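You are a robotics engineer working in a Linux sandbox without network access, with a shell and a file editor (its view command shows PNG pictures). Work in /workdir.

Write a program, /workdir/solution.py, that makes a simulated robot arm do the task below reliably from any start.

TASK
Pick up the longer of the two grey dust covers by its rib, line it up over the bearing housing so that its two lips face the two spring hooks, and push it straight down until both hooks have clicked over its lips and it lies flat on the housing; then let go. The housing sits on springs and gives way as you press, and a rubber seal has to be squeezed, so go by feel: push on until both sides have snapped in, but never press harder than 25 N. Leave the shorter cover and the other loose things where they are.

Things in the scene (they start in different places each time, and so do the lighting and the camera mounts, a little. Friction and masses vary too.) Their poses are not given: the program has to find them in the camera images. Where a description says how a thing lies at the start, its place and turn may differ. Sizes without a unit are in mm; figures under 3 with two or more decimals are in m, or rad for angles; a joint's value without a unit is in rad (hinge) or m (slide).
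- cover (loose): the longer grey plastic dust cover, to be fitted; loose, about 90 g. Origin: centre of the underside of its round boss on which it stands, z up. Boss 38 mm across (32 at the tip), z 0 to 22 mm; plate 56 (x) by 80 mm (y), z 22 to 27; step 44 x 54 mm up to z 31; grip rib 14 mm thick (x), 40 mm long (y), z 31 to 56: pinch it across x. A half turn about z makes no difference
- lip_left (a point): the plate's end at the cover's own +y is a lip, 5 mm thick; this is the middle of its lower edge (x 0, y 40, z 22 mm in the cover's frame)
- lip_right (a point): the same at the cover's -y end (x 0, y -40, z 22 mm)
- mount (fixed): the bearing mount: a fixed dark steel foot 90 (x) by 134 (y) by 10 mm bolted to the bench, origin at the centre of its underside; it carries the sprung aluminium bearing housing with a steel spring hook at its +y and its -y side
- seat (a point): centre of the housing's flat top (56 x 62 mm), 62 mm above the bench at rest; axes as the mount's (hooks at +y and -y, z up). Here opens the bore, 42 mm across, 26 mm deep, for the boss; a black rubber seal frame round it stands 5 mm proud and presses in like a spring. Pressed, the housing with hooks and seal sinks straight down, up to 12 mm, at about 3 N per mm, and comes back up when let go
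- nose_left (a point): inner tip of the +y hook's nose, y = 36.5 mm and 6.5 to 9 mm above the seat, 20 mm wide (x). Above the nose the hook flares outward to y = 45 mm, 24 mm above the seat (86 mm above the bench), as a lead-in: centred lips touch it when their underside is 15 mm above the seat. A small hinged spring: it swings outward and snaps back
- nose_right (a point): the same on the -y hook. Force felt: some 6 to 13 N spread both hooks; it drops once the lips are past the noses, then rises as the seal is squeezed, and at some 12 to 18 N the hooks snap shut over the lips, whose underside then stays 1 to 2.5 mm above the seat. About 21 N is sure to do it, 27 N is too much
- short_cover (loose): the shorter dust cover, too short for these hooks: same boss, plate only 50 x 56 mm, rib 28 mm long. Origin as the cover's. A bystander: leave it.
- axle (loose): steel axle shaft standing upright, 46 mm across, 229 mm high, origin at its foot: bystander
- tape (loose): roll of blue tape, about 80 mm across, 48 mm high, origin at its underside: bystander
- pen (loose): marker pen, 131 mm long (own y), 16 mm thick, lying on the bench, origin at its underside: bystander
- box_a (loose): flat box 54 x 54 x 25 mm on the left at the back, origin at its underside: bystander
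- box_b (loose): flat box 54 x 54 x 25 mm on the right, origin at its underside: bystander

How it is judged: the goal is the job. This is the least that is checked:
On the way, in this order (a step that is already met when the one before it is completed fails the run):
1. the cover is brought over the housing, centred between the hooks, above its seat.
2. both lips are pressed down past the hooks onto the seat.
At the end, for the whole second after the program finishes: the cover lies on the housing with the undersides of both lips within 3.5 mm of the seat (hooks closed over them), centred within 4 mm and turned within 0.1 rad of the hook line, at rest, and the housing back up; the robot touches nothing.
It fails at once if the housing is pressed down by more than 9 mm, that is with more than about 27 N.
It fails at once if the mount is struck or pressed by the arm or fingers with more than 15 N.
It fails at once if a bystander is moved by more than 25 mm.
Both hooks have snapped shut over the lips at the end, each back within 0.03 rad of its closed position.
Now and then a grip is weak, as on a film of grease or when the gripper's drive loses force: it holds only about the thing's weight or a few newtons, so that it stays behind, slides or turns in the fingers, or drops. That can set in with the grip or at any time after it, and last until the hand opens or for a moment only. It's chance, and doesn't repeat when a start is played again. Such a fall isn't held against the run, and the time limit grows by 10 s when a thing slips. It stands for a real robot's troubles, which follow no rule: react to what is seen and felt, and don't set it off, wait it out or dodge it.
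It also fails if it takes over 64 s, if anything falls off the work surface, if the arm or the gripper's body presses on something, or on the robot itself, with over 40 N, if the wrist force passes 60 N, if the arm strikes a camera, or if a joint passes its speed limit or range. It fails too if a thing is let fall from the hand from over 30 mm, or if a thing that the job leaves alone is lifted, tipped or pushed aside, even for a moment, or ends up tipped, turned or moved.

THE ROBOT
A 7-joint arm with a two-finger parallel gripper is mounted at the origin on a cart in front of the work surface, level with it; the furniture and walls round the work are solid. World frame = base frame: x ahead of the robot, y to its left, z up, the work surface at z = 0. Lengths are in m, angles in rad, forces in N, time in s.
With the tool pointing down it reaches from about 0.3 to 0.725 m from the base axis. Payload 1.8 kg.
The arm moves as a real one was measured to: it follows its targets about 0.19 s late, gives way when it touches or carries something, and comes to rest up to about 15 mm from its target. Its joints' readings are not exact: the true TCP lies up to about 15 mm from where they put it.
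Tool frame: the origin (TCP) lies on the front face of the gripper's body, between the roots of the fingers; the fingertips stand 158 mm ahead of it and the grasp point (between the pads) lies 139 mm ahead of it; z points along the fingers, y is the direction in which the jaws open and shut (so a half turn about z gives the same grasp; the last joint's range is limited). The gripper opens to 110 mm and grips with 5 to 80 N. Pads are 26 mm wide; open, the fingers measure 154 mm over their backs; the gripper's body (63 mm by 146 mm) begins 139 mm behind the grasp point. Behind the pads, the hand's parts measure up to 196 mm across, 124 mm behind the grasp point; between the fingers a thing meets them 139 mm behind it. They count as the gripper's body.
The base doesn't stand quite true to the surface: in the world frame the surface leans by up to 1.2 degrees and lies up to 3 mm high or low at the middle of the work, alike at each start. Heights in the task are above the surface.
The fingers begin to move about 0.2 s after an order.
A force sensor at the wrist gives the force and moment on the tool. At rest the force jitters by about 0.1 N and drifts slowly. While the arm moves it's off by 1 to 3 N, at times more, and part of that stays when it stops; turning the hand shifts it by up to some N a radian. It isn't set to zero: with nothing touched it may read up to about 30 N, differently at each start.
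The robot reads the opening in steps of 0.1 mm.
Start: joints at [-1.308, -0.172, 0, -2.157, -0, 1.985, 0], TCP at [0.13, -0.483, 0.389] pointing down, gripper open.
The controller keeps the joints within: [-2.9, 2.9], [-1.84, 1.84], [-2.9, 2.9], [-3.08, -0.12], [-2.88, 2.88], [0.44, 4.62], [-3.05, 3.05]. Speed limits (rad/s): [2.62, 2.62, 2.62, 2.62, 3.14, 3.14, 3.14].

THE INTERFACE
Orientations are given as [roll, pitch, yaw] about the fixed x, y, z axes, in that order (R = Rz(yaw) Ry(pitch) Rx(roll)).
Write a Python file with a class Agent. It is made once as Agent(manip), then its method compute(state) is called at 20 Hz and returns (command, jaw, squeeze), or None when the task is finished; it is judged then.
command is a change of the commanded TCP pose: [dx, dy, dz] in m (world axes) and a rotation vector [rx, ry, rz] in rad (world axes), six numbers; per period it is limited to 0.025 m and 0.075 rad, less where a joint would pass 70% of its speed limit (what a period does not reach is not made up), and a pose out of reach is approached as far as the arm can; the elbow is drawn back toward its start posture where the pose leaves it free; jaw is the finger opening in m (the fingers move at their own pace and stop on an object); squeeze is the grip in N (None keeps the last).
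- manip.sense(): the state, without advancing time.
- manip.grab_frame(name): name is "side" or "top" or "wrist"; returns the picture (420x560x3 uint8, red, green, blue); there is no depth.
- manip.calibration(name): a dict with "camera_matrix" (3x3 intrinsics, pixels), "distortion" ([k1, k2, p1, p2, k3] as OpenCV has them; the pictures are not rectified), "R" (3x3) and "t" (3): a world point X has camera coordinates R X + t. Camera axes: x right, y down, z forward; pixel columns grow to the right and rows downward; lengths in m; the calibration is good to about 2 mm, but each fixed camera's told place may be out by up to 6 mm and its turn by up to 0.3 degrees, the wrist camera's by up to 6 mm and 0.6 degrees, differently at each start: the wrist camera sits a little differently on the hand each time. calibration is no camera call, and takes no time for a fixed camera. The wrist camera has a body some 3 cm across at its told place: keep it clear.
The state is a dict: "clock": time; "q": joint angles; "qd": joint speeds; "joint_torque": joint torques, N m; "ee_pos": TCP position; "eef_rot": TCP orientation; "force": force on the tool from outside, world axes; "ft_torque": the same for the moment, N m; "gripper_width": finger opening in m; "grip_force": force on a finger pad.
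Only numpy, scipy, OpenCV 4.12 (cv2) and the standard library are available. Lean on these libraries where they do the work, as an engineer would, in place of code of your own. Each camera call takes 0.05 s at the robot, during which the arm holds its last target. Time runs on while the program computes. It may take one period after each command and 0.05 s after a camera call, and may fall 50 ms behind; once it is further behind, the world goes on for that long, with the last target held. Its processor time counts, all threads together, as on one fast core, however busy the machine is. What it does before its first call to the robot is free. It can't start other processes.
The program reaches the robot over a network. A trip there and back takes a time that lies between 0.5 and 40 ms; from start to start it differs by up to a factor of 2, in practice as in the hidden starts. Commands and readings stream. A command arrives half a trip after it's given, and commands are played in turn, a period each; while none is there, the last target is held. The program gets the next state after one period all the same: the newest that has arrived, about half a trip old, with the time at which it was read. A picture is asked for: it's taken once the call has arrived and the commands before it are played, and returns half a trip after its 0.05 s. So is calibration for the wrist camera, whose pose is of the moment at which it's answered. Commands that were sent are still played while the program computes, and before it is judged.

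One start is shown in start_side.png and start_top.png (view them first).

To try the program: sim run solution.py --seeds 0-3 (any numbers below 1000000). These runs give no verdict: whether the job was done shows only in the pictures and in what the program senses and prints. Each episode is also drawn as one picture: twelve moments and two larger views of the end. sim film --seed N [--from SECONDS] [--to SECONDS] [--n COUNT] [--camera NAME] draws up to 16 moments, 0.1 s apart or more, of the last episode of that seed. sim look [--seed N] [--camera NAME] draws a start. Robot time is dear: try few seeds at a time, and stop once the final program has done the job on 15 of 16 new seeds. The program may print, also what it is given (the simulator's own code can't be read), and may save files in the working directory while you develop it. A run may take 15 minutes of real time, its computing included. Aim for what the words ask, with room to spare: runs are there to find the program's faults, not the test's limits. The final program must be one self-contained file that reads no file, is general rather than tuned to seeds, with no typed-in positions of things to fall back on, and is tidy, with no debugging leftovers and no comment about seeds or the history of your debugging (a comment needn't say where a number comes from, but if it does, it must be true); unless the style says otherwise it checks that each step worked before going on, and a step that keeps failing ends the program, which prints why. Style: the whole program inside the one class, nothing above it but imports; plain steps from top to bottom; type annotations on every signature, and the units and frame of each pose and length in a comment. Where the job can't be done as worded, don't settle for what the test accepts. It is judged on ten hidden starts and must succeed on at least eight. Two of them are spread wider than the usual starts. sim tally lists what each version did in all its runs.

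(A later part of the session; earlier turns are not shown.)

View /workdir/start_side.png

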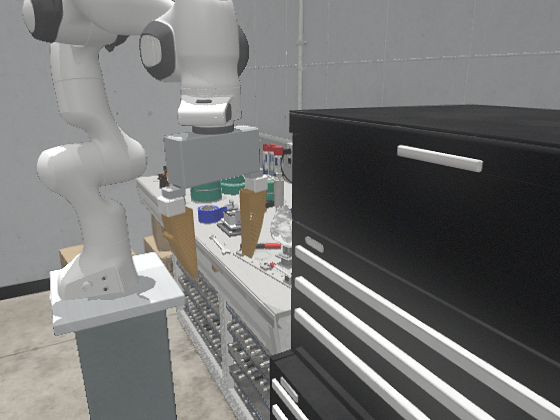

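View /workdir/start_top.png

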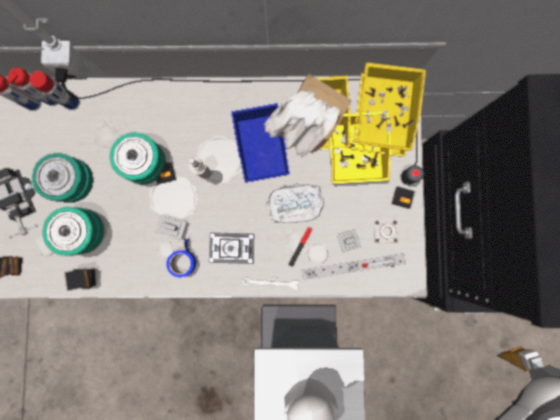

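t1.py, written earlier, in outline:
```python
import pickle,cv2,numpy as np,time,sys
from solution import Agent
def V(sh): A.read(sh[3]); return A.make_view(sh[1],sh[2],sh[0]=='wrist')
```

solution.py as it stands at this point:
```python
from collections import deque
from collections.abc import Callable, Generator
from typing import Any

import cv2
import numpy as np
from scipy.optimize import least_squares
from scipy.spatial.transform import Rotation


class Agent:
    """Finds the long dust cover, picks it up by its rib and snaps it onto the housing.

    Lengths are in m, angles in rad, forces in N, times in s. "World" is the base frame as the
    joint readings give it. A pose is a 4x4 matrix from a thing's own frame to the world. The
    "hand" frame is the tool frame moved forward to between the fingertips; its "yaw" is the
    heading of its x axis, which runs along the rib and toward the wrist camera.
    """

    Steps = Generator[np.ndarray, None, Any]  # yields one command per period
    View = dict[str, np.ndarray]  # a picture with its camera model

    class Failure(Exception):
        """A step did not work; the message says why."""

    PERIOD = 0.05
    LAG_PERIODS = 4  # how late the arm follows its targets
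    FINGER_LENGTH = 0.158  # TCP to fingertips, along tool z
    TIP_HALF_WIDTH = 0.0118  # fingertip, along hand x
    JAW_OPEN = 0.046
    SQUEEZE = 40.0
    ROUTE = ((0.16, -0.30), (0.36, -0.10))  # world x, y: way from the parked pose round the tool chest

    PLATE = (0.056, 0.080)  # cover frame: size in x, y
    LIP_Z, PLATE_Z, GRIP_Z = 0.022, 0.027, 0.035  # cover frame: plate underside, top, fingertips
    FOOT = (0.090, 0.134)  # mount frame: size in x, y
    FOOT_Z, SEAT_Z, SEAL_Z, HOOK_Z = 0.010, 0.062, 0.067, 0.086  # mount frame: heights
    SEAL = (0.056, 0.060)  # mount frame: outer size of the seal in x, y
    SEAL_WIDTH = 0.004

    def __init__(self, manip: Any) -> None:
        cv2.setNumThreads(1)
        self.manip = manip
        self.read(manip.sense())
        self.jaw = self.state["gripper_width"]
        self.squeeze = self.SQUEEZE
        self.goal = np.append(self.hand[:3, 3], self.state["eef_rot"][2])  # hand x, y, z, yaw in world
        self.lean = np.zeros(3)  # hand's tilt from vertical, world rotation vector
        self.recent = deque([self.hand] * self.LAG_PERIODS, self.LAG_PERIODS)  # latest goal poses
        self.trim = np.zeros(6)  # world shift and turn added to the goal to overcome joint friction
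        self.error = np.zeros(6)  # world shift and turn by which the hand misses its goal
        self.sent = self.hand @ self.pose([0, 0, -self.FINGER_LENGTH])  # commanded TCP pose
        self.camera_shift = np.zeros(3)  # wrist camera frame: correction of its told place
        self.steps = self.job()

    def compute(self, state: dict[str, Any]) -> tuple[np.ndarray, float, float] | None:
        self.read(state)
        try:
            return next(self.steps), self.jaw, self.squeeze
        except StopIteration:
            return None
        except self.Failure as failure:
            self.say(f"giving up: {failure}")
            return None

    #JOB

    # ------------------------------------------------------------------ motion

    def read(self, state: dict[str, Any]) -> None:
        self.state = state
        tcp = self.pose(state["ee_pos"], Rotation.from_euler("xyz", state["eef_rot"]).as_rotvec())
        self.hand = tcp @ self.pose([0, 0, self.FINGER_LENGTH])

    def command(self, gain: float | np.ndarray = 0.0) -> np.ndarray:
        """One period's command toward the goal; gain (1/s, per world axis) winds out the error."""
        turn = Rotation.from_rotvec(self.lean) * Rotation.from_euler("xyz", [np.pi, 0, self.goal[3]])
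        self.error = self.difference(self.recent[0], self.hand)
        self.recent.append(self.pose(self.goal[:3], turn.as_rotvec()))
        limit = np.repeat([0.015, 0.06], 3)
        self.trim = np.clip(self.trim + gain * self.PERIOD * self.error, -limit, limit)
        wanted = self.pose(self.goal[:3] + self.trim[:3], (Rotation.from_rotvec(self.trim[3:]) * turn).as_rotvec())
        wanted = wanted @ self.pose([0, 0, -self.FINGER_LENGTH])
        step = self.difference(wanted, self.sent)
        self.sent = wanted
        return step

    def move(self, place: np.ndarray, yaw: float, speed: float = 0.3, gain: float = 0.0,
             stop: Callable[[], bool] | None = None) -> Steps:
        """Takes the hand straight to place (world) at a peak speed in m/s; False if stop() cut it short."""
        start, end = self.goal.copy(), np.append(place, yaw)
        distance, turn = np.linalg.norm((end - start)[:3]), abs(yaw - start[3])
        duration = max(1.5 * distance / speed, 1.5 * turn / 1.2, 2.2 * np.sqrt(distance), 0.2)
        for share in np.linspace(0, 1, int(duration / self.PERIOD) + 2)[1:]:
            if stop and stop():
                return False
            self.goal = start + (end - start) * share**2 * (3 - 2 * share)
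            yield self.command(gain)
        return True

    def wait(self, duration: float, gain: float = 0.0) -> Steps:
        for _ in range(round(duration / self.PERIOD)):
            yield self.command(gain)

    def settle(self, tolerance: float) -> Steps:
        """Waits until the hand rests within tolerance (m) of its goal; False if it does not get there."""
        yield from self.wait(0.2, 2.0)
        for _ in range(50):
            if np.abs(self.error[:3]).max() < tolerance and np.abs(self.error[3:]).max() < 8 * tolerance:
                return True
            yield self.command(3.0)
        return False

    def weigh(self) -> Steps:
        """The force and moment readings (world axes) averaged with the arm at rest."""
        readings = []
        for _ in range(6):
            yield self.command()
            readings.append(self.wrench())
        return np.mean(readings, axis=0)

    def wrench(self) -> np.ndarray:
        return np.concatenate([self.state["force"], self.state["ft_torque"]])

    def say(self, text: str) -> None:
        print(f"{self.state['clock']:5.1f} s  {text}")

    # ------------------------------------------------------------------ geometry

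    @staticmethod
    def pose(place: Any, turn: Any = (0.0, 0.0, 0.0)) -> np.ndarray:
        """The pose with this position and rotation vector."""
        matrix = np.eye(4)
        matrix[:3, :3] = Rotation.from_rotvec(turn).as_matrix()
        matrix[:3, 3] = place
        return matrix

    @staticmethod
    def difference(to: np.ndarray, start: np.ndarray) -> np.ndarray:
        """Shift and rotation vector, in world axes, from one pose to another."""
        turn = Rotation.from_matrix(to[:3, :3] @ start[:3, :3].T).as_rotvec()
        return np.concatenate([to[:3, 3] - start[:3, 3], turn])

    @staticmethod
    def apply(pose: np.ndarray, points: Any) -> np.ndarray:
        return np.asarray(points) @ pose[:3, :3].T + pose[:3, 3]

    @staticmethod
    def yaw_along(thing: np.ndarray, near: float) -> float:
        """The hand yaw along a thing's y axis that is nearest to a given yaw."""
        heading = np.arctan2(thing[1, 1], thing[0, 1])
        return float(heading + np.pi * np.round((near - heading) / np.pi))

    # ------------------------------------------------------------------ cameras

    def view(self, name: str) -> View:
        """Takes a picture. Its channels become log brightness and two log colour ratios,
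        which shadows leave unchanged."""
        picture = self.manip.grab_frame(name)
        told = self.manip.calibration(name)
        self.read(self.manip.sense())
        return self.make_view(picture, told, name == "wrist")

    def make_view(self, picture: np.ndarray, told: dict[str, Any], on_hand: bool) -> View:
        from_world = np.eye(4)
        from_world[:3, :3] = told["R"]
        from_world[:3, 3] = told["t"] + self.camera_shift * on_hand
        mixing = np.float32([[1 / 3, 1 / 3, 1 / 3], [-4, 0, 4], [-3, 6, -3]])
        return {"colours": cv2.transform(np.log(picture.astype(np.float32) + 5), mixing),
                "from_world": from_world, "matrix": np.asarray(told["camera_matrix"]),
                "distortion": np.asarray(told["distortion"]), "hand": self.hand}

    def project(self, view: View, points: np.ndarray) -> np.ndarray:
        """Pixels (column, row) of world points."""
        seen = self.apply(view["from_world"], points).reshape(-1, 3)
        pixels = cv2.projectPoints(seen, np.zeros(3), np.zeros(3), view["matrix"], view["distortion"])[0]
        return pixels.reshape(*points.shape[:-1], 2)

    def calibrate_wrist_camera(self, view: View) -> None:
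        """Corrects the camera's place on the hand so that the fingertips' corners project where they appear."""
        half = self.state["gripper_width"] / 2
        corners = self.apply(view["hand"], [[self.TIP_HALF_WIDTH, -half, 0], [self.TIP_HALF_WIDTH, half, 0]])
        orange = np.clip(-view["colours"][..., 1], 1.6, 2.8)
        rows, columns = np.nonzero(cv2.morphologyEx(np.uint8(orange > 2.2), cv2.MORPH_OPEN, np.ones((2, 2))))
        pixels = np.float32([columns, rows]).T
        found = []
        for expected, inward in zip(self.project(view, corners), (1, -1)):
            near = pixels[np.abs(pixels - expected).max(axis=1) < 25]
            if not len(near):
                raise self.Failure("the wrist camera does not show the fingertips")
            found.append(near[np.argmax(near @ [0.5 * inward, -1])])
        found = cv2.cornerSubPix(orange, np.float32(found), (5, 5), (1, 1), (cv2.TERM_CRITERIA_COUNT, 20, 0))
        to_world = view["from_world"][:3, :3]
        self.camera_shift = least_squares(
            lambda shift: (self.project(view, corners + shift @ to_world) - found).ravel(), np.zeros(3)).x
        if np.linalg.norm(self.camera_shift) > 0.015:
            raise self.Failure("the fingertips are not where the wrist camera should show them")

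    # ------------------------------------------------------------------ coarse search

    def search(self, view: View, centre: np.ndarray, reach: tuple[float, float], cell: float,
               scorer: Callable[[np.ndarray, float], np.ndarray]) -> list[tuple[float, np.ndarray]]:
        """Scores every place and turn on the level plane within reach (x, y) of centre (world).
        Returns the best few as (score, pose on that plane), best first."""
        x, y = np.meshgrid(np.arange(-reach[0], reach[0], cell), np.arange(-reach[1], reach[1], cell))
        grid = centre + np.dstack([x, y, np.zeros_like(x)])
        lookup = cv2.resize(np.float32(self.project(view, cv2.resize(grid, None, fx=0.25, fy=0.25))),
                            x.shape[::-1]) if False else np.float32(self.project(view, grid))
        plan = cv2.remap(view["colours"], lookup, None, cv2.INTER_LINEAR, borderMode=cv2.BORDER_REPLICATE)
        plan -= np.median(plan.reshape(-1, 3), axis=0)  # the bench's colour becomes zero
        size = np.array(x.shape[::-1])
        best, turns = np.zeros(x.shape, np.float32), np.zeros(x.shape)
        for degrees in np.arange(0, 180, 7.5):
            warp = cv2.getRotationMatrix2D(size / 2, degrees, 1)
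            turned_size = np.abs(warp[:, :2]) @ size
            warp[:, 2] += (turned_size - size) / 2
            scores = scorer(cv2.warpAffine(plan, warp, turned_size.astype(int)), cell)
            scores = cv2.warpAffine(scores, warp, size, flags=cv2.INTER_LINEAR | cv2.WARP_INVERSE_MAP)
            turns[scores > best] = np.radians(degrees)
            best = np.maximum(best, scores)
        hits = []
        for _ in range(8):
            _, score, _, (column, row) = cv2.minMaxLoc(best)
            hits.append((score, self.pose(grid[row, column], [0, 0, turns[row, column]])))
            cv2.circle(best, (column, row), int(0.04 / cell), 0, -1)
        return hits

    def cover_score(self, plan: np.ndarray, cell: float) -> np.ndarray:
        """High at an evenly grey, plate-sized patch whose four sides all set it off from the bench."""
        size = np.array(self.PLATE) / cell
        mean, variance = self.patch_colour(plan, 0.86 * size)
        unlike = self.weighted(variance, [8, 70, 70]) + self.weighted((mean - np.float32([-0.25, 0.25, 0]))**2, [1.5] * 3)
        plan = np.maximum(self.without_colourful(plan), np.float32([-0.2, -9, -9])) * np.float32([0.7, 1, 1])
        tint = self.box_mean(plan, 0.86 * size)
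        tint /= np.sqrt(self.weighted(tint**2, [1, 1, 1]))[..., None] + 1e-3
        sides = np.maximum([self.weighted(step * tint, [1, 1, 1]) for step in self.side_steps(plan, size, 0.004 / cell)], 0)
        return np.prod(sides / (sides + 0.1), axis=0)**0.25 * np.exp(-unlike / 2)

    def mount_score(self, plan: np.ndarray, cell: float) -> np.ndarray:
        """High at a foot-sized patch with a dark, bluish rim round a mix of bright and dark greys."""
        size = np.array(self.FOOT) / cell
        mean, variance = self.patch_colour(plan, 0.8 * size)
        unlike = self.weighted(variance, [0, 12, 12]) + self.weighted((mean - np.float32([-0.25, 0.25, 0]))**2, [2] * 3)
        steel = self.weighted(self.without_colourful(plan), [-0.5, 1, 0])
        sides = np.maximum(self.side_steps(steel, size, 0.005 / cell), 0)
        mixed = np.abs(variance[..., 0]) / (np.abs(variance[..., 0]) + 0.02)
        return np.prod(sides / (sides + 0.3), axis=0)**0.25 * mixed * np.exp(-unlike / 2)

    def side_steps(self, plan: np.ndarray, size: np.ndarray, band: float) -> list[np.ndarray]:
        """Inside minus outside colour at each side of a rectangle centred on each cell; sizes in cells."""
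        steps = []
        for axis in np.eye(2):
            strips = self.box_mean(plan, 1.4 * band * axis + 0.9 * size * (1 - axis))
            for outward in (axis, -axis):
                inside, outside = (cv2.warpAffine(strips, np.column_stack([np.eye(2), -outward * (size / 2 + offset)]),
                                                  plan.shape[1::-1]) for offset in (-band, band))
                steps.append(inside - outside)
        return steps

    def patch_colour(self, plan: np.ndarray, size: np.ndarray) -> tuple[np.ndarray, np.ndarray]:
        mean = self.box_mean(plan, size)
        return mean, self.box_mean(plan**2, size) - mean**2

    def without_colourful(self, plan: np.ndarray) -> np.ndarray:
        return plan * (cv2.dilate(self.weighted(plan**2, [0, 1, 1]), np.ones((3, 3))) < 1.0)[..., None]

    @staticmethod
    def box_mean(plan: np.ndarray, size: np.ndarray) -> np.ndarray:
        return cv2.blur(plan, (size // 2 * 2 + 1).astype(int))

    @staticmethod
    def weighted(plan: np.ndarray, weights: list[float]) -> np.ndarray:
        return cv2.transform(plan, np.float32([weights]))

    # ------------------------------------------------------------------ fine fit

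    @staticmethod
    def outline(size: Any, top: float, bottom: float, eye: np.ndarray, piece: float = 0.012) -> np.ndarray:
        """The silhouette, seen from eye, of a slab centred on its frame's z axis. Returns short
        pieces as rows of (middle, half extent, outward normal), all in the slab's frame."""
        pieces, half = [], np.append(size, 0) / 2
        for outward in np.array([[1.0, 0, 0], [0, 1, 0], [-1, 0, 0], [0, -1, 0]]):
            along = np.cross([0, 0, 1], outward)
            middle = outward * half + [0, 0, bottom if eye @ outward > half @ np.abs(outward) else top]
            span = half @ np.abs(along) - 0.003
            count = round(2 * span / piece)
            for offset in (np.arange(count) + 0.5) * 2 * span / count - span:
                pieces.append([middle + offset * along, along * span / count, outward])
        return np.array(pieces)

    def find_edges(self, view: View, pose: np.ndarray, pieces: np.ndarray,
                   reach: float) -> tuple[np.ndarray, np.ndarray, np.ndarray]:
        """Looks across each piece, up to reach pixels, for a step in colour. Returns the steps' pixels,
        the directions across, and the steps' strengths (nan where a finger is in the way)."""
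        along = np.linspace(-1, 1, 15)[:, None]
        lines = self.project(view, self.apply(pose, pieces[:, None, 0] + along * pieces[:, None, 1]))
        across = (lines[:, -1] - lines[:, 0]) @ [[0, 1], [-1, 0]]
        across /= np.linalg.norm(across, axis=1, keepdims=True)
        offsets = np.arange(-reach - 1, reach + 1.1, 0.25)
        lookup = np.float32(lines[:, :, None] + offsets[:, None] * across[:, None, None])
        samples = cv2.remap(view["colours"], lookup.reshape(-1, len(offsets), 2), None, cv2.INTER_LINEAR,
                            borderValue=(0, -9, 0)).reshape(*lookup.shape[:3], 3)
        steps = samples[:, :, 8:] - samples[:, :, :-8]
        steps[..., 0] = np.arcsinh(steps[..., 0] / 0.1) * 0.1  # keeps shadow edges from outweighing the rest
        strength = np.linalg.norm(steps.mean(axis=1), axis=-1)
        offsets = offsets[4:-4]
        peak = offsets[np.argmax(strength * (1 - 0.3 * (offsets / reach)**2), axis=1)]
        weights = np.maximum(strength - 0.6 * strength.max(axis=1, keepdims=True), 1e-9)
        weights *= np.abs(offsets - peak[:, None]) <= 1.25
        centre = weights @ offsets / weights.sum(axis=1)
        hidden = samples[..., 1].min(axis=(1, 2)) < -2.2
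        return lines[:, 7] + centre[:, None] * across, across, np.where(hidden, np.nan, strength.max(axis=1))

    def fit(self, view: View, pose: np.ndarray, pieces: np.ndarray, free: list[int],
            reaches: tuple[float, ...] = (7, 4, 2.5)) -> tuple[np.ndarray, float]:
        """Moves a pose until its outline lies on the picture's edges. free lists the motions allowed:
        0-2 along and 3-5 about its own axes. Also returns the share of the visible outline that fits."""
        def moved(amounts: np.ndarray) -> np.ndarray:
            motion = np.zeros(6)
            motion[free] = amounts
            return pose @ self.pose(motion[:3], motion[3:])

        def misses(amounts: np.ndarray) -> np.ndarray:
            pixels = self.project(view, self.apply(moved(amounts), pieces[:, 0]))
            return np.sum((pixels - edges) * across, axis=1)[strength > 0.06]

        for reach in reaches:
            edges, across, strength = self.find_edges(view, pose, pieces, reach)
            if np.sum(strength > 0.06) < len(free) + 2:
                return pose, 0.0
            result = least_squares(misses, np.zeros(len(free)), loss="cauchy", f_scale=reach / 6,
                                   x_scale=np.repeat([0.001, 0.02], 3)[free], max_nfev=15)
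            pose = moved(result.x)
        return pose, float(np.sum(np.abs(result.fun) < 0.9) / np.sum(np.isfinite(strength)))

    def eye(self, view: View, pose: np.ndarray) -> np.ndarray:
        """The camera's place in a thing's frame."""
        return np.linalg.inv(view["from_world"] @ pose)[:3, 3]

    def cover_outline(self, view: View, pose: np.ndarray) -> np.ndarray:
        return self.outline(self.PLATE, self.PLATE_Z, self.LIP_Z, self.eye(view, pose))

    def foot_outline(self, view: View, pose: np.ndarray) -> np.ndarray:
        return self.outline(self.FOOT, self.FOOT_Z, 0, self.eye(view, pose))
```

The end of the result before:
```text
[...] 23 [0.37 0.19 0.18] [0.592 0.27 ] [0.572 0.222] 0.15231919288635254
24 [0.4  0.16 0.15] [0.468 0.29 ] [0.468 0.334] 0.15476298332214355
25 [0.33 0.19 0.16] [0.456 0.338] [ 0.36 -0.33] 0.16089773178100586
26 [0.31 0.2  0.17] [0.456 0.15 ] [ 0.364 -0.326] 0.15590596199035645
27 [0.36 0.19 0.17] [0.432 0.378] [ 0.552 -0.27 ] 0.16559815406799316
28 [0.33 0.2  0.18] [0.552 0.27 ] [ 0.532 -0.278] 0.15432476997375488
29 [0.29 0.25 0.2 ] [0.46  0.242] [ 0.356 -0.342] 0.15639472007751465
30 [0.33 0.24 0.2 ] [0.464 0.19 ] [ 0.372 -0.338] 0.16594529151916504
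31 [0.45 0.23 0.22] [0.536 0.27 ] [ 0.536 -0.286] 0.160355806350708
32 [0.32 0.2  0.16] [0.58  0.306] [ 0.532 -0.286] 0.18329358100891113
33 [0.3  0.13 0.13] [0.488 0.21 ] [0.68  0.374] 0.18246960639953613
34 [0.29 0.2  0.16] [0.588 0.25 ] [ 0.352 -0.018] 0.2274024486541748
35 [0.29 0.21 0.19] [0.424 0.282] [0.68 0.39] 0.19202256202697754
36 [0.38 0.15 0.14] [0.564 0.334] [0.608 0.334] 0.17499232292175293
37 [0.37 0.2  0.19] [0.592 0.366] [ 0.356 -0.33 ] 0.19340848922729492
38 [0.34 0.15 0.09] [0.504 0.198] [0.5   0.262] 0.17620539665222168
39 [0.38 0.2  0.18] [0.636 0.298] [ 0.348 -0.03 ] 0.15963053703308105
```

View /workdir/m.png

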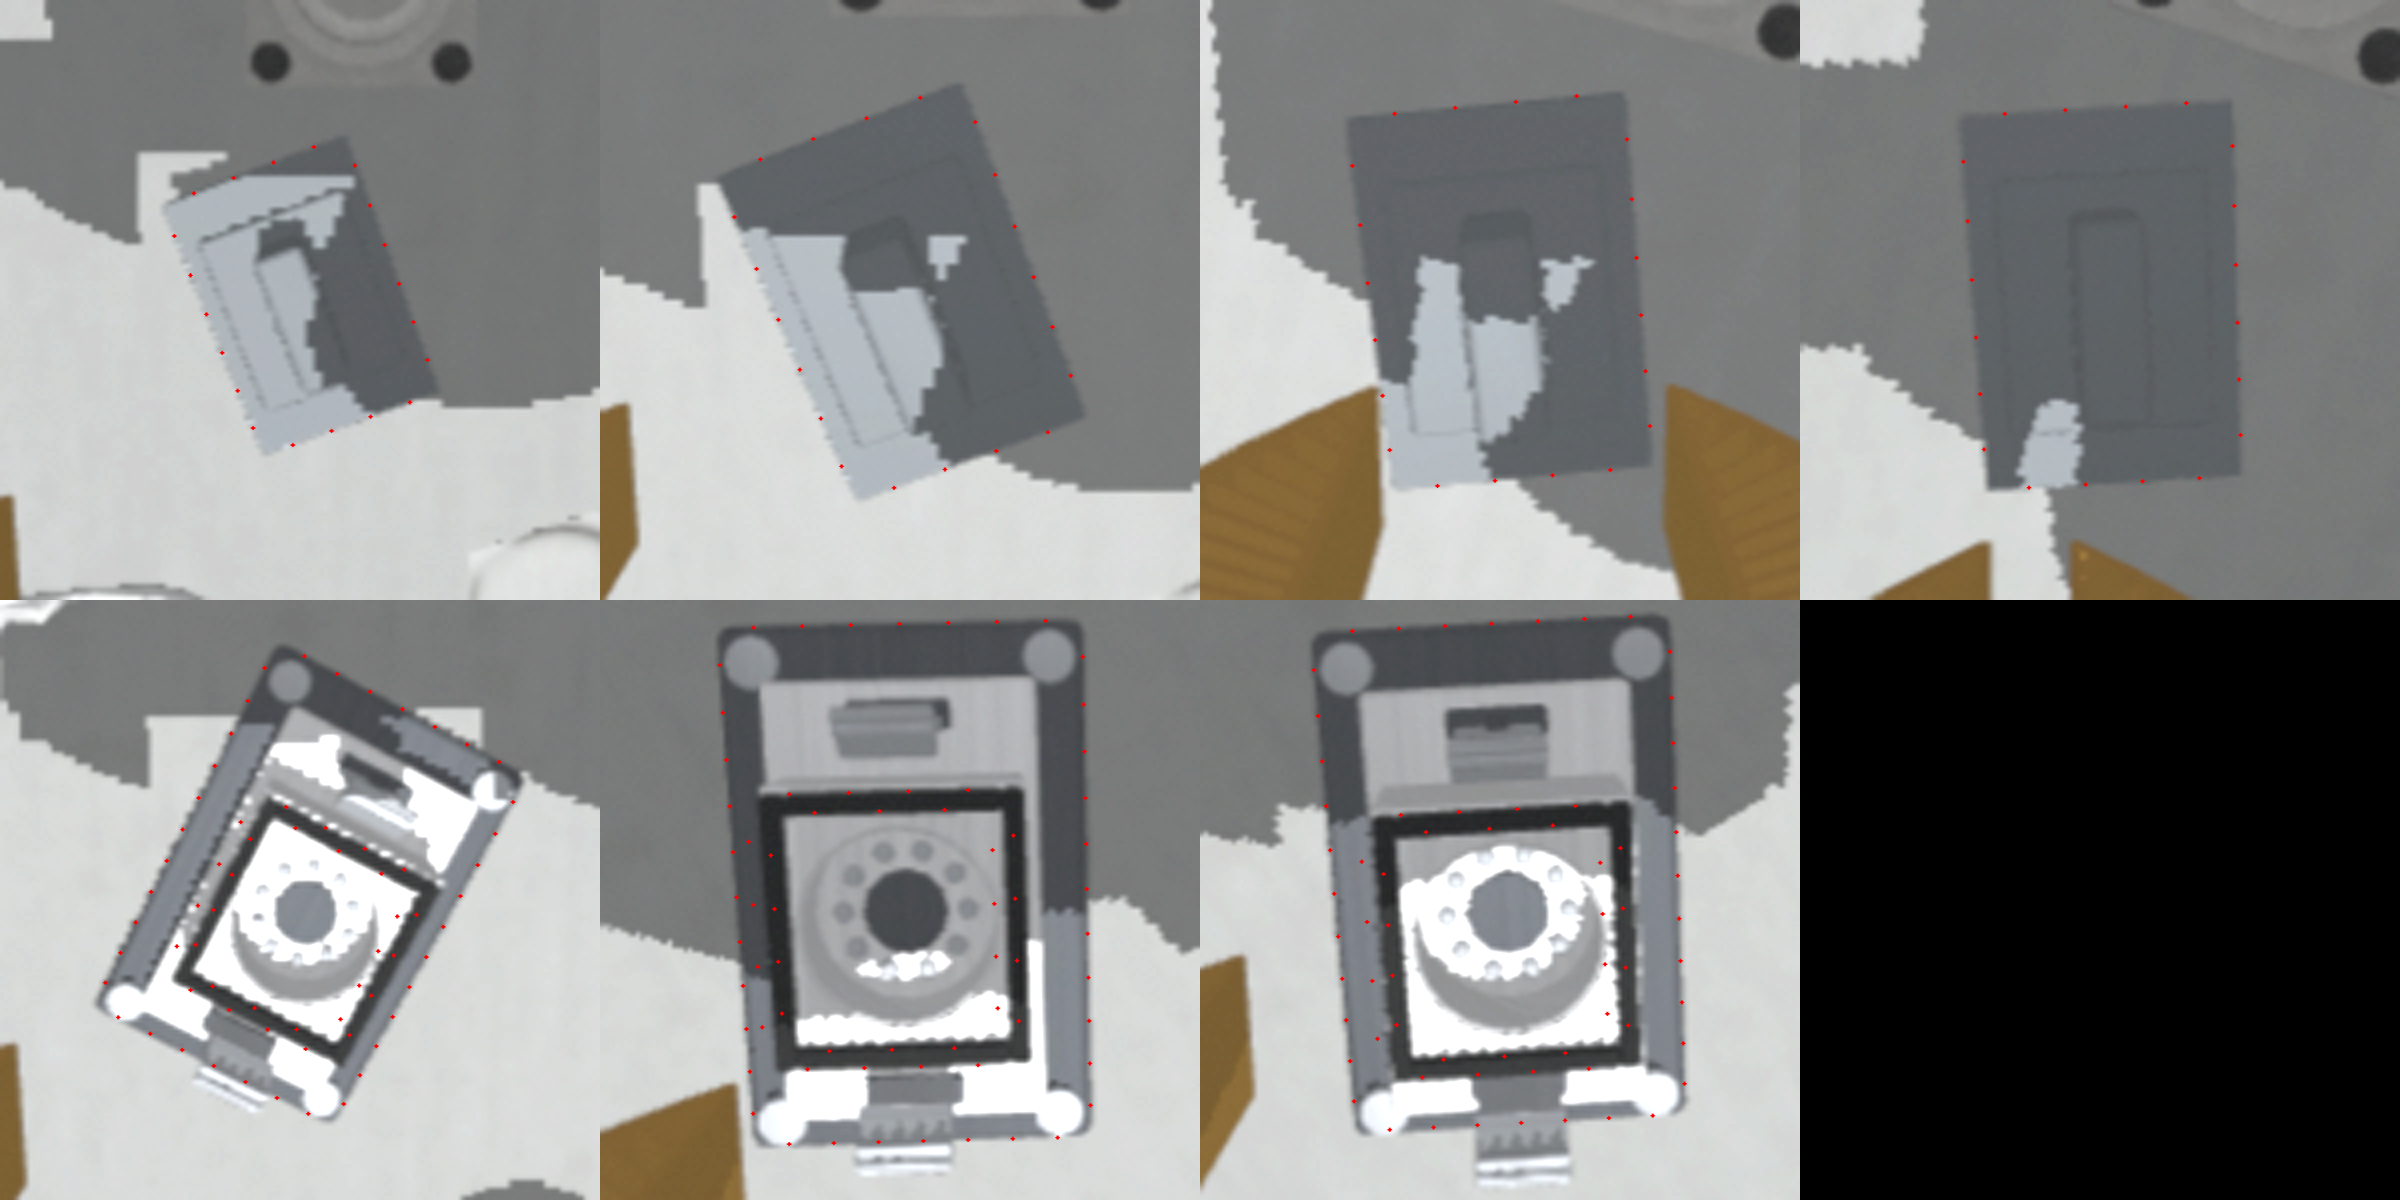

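```bash
cd /workdir; python3 - <<'E'
s=open('solution.py').read()
s=s.replace('''        lookup = cv2.resize(np.float32(self.project(view, cv2.resize(grid, None, fx=0.25, fy=0.25))),
                            x.shape[::-1]) if False else np.float32(self.project(view, grid))
''','''        lookup = np.float32(self.project(view, grid))
''')
s=s.replace('''pieces: np.ndarray,
                   reach: float) ->''','''pieces: np.ndarray, reach: float,
                   dark: bool) ->''')
s=s.replace('''for a step in colour. Returns the steps' pixels,
        the directions across, and the steps' strengths (nan where a finger is in the way)."""''','''for a step in colour (if dark: for a step to
        brighter, going outward). Returns the steps' pixels, the outward directions in the picture, and
        the steps' strengths (nan where a finger is in the way)."""''')
s=s.replace('''        across /= np.linalg.norm(across, axis=1, keepdims=True)
''','''        outward = self.project(view, self.apply(pose, pieces[:, 0] + 0.001 * pieces[:, 2])) - lines[:, 7]
        across *= (np.sign(np.sum(across * outward, axis=1)) / np.linalg.norm(across, axis=1))[:, None]
''')
s=s.replace('''        steps[..., 0] = np.arcsinh(steps[..., 0] / 0.1) * 0.1  # keeps shadow edges from outweighing the rest
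        strength = np.linalg.norm(steps.mean(axis=1), axis=-1)
''','''        if dark:
            strength = np.maximum(np.median(steps[..., 0], axis=1), 0)
        else:
            steps[..., 0] = np.arcsinh(steps[..., 0] / 0.1) * 0.1  # so that shadows do not outweigh colour
            strength = np.linalg.norm(steps.mean(axis=1), axis=-1)
''')
s=s.replace('''free: list[int],
            reaches''','''free: list[int], dark: bool = False,
            reaches''').replace("self.find_edges(view, pose, pieces, reach)","self.find_edges(view, pose, pieces, reach, dark)")
s=s.replace('''    SEAL = (0.056, 0.060)  # mount frame: outer size of the seal in x, y
    SEAL_WIDTH = 0.004
''','''    SEAL, SEAL_INSIDE = (0.056, 0.060), (0.048, 0.052)  # mount frame: seal's outer and inner size in x, y
''')
s+='''
    def seal_outline(self, view: View, pose: np.ndarray) -> np.ndarray:
        eye = self.eye(view, pose)
        inner = self.outline(self.SEAL_INSIDE, self.SEAT_Z, self.SEAL_Z, eye)
        inner[:, 2] *= -1
        return np.vstack([self.outline(self.SEAL, self.SEAL_Z, self.SEAT_Z, eye), inner])

    def fit_mount(self, view: View, pose: np.ndarray) -> tuple[np.ndarray, float]:
        """The mount's full pose: the foot gives its place, and the seal high above the foot its tilt."""
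        pose, _ = self.fit(view, pose, self.foot_outline(view, pose), [0, 1, 2, 5])
        seal, _ = self.fit(view, pose, self.seal_outline(view, pose), [0, 1], dark=True, reaches=(9, 4))
        axis = self.apply(seal, [0, 0, self.SEAL_Z]) - pose[:3, 3]
        pose[:3, :3] = Rotation.align_vectors([axis], [pose[:3, 2]])[0].as_matrix() @ pose[:3, :3]
        both = np.vstack([self.foot_outline(view, pose), self.seal_outline(view, pose)])
        return self.fit(view, pose, both, [0, 1, 2, 3, 4, 5], dark=True, reaches=(4, 2.5))
'''
open('solution.py','w').write(s)
E
cat > t2.py <<'E'
from t1 import *
v=V(s[1]); A.calibrate_wrist_camera(v);o=[]
for i in (6,7,8):
    v=V(s[i]); h=A.search(v,np.array([.475,.2,.01]),(.12,.12),.002,A.mount_score); p=h[0][1]@A.pose([0,0,-.01])
    q,f=A.fit_mount(v,p); print(q[:3,3],q[:3,2],A.yaw_along(q,0),f)
    pcs=[A.foot_outline(v,q),A.seal_outline(v,q)]
    for pc in pcs:
        e,ac,st=A.find_edges(v,q,pc,2.5,True)
        m=A.project(v,A.apply(q,pc[:,0])); n=A.project(v,A.apply(q,pc[:,0]+.001*pc[:,2]))-m
        print('  ',(((e-m)*ac).sum(1)/(n*ac).sum(1)).round(1))
E
python3 t2.py
```

```text
[ 0.4887  0.1964 -0.0002] [-0.0441  0.023   0.9988] 1.0930059742296496 1.0
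   [ 0.9  0.2  0.2  0.3  0.1  0.3  0.2  0.1  0.1  0.1  0.5  0.1  0.8  0.6 -0.  -0.  -0.   0.1  0.2 -0.2  0.3  0.3  0.2  0.2  0.2  0.1  0.4  0.3  0.2  0.8  0.  -0.   0.7  0.7 -0.1  1.1]
   [-0.4 -0.4 -0.4 -0.5 -0.4 -0.3 -0.5 -0.4 -0.5 -0.1 -0.4 -0.3 -0.7 -0.7 -1.  -0.5  0.2  0.3  0.1  0.3  0.2  0.2  0.3  0.1  0.3  0.2  0.2  0.4  0.3  0.3  0.3  0.5]
[ 0.4881  0.1986 -0.0012] [-0.0343  0.0211  0.9992] 1.0972128212771972 0.9558823529411765
   [ 0.4  0.1  0.1  0.1  0.2 -0.   0.1  0.  -0.   0.   0.2  0.3  0.1  0.1  0.1  0.2  0.2  0.3  0.3  0.   0.   0.   0.  -0.  -0.   0.1  0.2  0.2  0.5  1.3  0.4  1.4  1.3  0.3  0.3  0.9]
   [-0.3 -0.4 -0.2 -0.2 -0.2 -0.1 -0.1 -0.2 -0.3 -0.3 -0.4 -0.2 -0.2 -0.2 -0.1 -0.3  0.3  0.3  0.2  0.3  0.2  0.2  0.2  0.2  0.3  0.3  0.3  0.2  0.2  0.3  0.4  0.3]
[ 0.4872  0.1981 -0.0016] [-0.036   0.0286  0.9989] 1.0971823845009903 0.9558823529411765
   [ 0.4  0.3  0.2  0.1  0.2  0.2 -0.  -0.  -0.  -0.   0.2  0.1  0.1  0.1  0.1  0.1  0.1  0.1  0.1 -0.1 -0.1  0.1  0.1  0.1  0.2  0.2  0.2  0.2  0.3  1.5  0.2  0.7 -2.8  0.5  0.3  1.9]
   [-0.6 -0.7 -0.6 -0.7 -0.1 -0.1 -0.1 -0.2 -0.4 -0.2 -0.2 -0.3 -0.5 -0.  -0.  -0.4  0.3  0.3  0.3  0.3  0.1  0.1  0.1  0.1  0.3  0.2  0.3  0.2  0.   0.1  0.2  0.1]
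```

```bash
cd /workdir; python3 - <<'E'
s=open('solution.py').read()
job='''    # ------------------------------------------------------------------ the job

    def job(self) -> Steps:
        self.calibrate_wrist_camera(self.view("wrist"))
        mounts, covers = self.survey()
        self.jaw = self.JAW_OPEN
        for x, y in self.ROUTE:
            yield from self.move([x, y, self.goal[2]], -np.pi / 2, 0.4)
        yield from self.locate_mount(mounts)
        cover = yield from self.locate_cover(covers)
        yield from self.pick_up(cover)
        yield from self.line_up()
        yield from self.press()
        yield from self.let_go()

    def survey(self) -> tuple[list[np.ndarray], list[np.ndarray]]:
        """Likely poses of the mount and of the long cover from the top camera, best first."""
        view = self.view("top")
        centre, reach = np.array([0.52, 0.19, 0.0]), (0.24, 0.48)  # world: the bench within the arm's reach
        mounts = self.search(view, centre + [0, 0, self.FOOT_Z], reach, 0.004, self.mount_score)
        covers = self.search(view, centre + [0, 0, self.PLATE_Z], reach, 0.003, self.cover_score)
        mounts = [pose @ self.pose([0, 0, -self.FOOT_Z]) for _, pose in mounts if self.within_reach(pose)]
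        covers = [pose @ self.pose([0, 0, -self.PLATE_Z]) for _, pose in covers if self.within_reach(pose)]
        return mounts, covers

    @staticmethod
    def within_reach(pose: np.ndarray) -> bool:
        x, y = pose[:2, 3]  # world; the bounds keep the hand over the bench and off the tool chest
        return x > 0.34 and y > -0.23 and np.hypot(x, y) < 0.76

    def look_at(self, thing: np.ndarray, yaw: float) -> Steps:
        """The wrist camera's view of a thing, from where the fingers hide little of it."""
        back = 0.03 * np.array([np.cos(yaw), np.sin(yaw), 0])
        place = np.append(thing[:2, 3], self.LOOK_Z) - back
        yield from self.move(place, yaw, 0.4)
        yield from self.wait(0.45)
        return self.view("wrist")

    def locate_mount(self, guesses: list[np.ndarray]) -> Steps:
        for guess in guesses[:3]:
            view = yield from self.look_at(guess, self.yaw_along(guess, -np.pi / 2))
            _, pose = self.search(view, guess[:3, 3] + [0, 0, self.FOOT_Z], (0.11, 0.11), 0.002, self.mount_score)[0]
            self.mount, share = self.fit_mount(view, pose @ self.pose([0, 0, -self.FOOT_Z]))
            self.say(f"mount at {self.mount[:3, 3].round(4)}, up {self.mount[:3, 2].round(3)}, outline fits {share:.0%}")
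            if share > 0.7:
                self.lean = Rotation.align_vectors([self.mount[:3, 2]], [[0, 0, 1]])[0].as_rotvec()
                self.mount_yaw = self.yaw_along(self.mount, self.goal[3])
                return
        raise self.Failure("the mount was not found")

    def locate_cover(self, guesses: list[np.ndarray]) -> Steps:
        guesses = [pose for pose in guesses if np.linalg.norm((pose - self.mount)[:2, 3]) > 0.07]
        for guess in guesses[:4]:
            view = yield from self.look_at(guess, self.yaw_along(guess, np.arctan2(guess[1, 3], guess[0, 3]) - np.pi / 2 + 0.6))
            _, pose = self.search(view, guess[:3, 3] + [0, 0, self.PLATE_Z], (0.08, 0.08), 0.002, self.cover_score)[0]
            pose[:3, :3] = Rotation.from_rotvec(self.lean).as_matrix() @ pose[:3, :3]
            pose = pose @ self.pose([0, 0, -self.PLATE_Z])
            cover, share = self.fit(view, pose, self.cover_outline(view, pose), [0, 1, 2, 5])
            self.say(f"cover at {cover[:3, 3].round(4)}, outline fits {share:.0%}")
            if share > 0.7:
                return cover
        raise self.Failure("the long cover was not found")

    def pick_up(self, cover: np.ndarray) -> Steps:
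        yaw = self.yaw_along(cover, self.goal[3])
        yield from self.move(self.apply(cover, [0, 0, 0.068]), yaw)
        yield from self.settle(0.003)
        zero = self.wrench()
        yield from self.move(self.apply(cover, [0, 0, self.GRIP_Z]), yaw, 0.04, 2.0,
                             stop=lambda: self.wrench()[2] - zero[2] > 5)
        yield from self.settle(0.0015)
        self.jaw = 0.0
        yield from self.wait(0.8)
        self.say(f"grip {self.state['gripper_width']:.4f} {self.state['grip_force']:.1f} {self.error.round(4)}")
        self.held = np.linalg.inv(self.hand) @ cover
        self.say(f"expected {self.held[:3, 3].round(4)}")
        yield from self.move(self.goal[:3] + [0, 0, 0.02], yaw, 0.1)
        yield from self.wait(0.3)
        self.check_hold(self.view("wrist"))

    def check_hold(self, view: View) -> None:
        pose = view["hand"] @ self.held
        pose, share = self.fit(view, pose, self.cover_outline(view, pose), [0, 1, 2, 5])
        self.held = np.linalg.inv(view["hand"]) @ pose
        self.say(f"held at {self.held[:3, 3].round(4)}, turn {self.yaw_along(self.held, 0):.3f}, outline fits {share:.0%}")

    def hand_place(self, height: float) -> np.ndarray:
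        """Where the hand is (world) when the held cover's origin is height above the seat's centre."""
        turn = Rotation.from_rotvec(self.lean) * Rotation.from_euler("xyz", [np.pi, 0, self.mount_yaw])
        return self.apply(self.mount, [0, 0, self.SEAT_Z + height]) - turn.apply(self.held[:3, 3])

    def line_up(self) -> Steps:
        above = self.hand_place(0.042)
        yield from self.move(np.append(self.goal[:2], above[2]), self.goal[3])
        yield from self.move(above, self.mount_yaw)
        yield from self.move(self.hand_place(0.014), self.mount_yaw, 0.06, 1.5)
        yield from self.wait(0.3, 2.0)
        view = self.view("wrist")
        self.check_hold(view)
        pieces = self.foot_outline(view, self.mount)
        pieces = pieces[pieces[:, 0, 1] * np.sign(self.eye(view, self.mount)[1]) > 0.02]
        mount, share = self.fit(view, self.mount, pieces, [0, 1, 5], reaches=(5, 2.5))
        self.say(f"mount moved {(mount - self.mount)[:3, 3].round(4)}, outline fits {share:.0%}")
        if share > 0.6:
            self.mount = mount
        yield from self.move(self.hand_place(0.008), self.mount_yaw, 0.04, 2.0)
        yield from self.settle(0.0012)

    def press(self) -> Steps:
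        zero = yield from self.weigh()
        self.zero = zero
        up = self.mount[:3, 2]
        held_for = 0.0
        for _ in range(240):
            force = (self.wrench() - zero)[:3]
            push = force @ up
            sideways = force - push * up
            sideways *= max(0.0, 1 - 1.0 / (np.linalg.norm(sideways) + 1e-9))
            speed = np.clip(0.001 * (22.0 - push), -0.01, 0.012)
            self.goal[:3] += self.PERIOD * (0.0006 * sideways - speed * up)
            held_for = held_for + self.PERIOD if push > 20 else 0.0
            if held_for > 0.4:
                break
            yield self.command(np.array([2.0, 2, 0, 2, 2, 2]))
        depth = (np.linalg.inv(self.mount) @ self.hand @ self.held)[:3, 3] - [0, 0, self.SEAT_Z]
        self.say(f"pressed with {push:.1f} N to {depth.round(4)}")
        for _ in range(60):
            push = (self.wrench() - zero)[:3] @ up
            if push < 4:
                break
            self.goal[:3] += self.PERIOD * np.clip(0.002 * push, 0, 0.02) * up
            yield self.command(np.array([2.0, 2, 0, 2, 2, 2]))

    def let_go(self) -> Steps:
        self.jaw = self.JAW_OPEN
        yield from self.wait(0.6)
        yield from self.move(np.append(self.goal[:2], self.LOOK_Z), self.goal[3], 0.15)
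        view = yield from self.look_at(self.mount, self.mount_yaw)
'''
s=s.replace("    #JOB\n",job).replace("    JAW_OPEN =","    LOOK_Z = 0.135  # world height of the fingertips for looking, and for travelling empty\n    JAW_OPEN =")
open('solution.py','w').write(s)
E
cat > tail.py <<'E'

import pickle as _pk, time as _t
_Base=Agent
class Agent(_Base):
    def __init__(s,m):
        s.log=[]; s.shots=[]; super().__init__(m)
    def make_view(s,p,told,h):
        s.shots.append(('wrist' if h else 'top',p,told,s.state,{k:np.copy(getattr(s,k)) for k in ('mount','held','camera_shift') if hasattr(s,k)})); return super().make_view(p,told,h)
    def compute(s,st):
        r=super().compute(st)
        g=s.steps; names=[]
        while g is not None and g.gi_frame is not None: names.append(g.gi_code.co_name); g=g.gi_yieldfrom
        s.log.append(dict(st=st,goal=s.goal.copy(),trim=s.trim.copy(),err=s.error.copy(),hand=s.hand.copy(),ph='/'.join(names),jaw=s.jaw))
        if not hasattr(s,'tag'): s.tag='%d'%(_t.time()%1e6); s.tag+='_%d'%abs(st['force'][0]*1000); print('tag',s.tag)
        if r is None or 62.9<st['clock']<63:
            _pk.dump((s.log,s.shots,{k:getattr(s,k,None) for k in('mount','held','zero','camera_shift')}),open(f'd/{s.tag}.pkl','wb')); print('shift',s.camera_shift.round(4))
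        return r
E
cat > run.sh <<'E'
cat solution.py tail.py $2 > dev.py; sim run dev.py --seeds $1 | tee last.txt
awk '/^seed [0-9]+: /{s=$2+0} /^ *tag /{system("mv d/"$2".pkl d/s"s".pkl")}' last.txt
E
bash run.sh 0-1
```

```text
seed 0: ran (32.38 s, 0.64 s of it while the program computed)
  peaks (forces smoothed over 0.04 s; joint_speed as a share of its limit): {'wrist_N': 41.73, 'joint_speed': 0.58}
  printed:
    tag 217676_5378
      4.6 s  mount at [ 0.488   0.197  -0.0033], up [-0.034  0.032  0.999], outline fits 95%
      6.5 s  cover at [ 0.5218 -0.1505  0.0053], outline fits 100%
     11.3 s  grip 0.0119 40.0 [-0.001   0.0013 -0.0006  0.0043  0.0024 -0.0048]
     11.3 s  expected [-0.0018  0.0005  0.0355]
     12.0 s  held at [-0.0043  0.0005  0.0383], turn -0.006, outline fits 100%
     15.4 s  held at [0.0012 0.0003 0.0088], turn -0.006, outline fits 100%
     15.4 s  mount moved [-0.0004  0.0024 -0.0001], outline fits 100%
     26.8 s  pressed with 20.5 N to [-0.0016  0.0018  0.0178]
    shift [ 0.001   0.0031 -0.0067]
seed 1: ran (34.9 s, 0.76 s of it while the program computed)
  peaks (forces smoothed over 0.04 s; joint_speed as a share of its limit): {'wrist_N': 33.91, 'joint_speed': 0.55}
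  printed:
    tag 217676_1496
      5.0 s  mount at [5.529e-01 2.556e-01 3.000e-04], up [-0.036  0.025  0.999], outline fits 95%
      8.0 s  cover at [ 0.4786 -0.1229  0.0052], outline fits 100%
     12.8 s  grip 0.0119 40.0 [-0.0018  0.0001 -0.0001 -0.0008  0.0034  0.0001]
     12.8 s  expected [-0.0019 -0.0006  0.035 ]
     13.5 s  held at [-0.0018 -0.0003  0.0363], turn -0.001, outline fits 100%
     17.6 s  held at [0.0031 0.0017 0.0077], turn 0.000, outline fits 88%
     17.6 s  mount moved [-0.0015  0.0011 -0.0001], outline fits 100%
     28.8 s  pressed with 20.4 N to [-0.0019 -0.0033 -0.0022]
    shift [-0.0039  0.0021 -0.0047]
seed 0 drawn, picture: /workdir/pics/film_4_0.png
seed 1 drawn, picture: /workdir/pics/film_4_1.png
2 run
```

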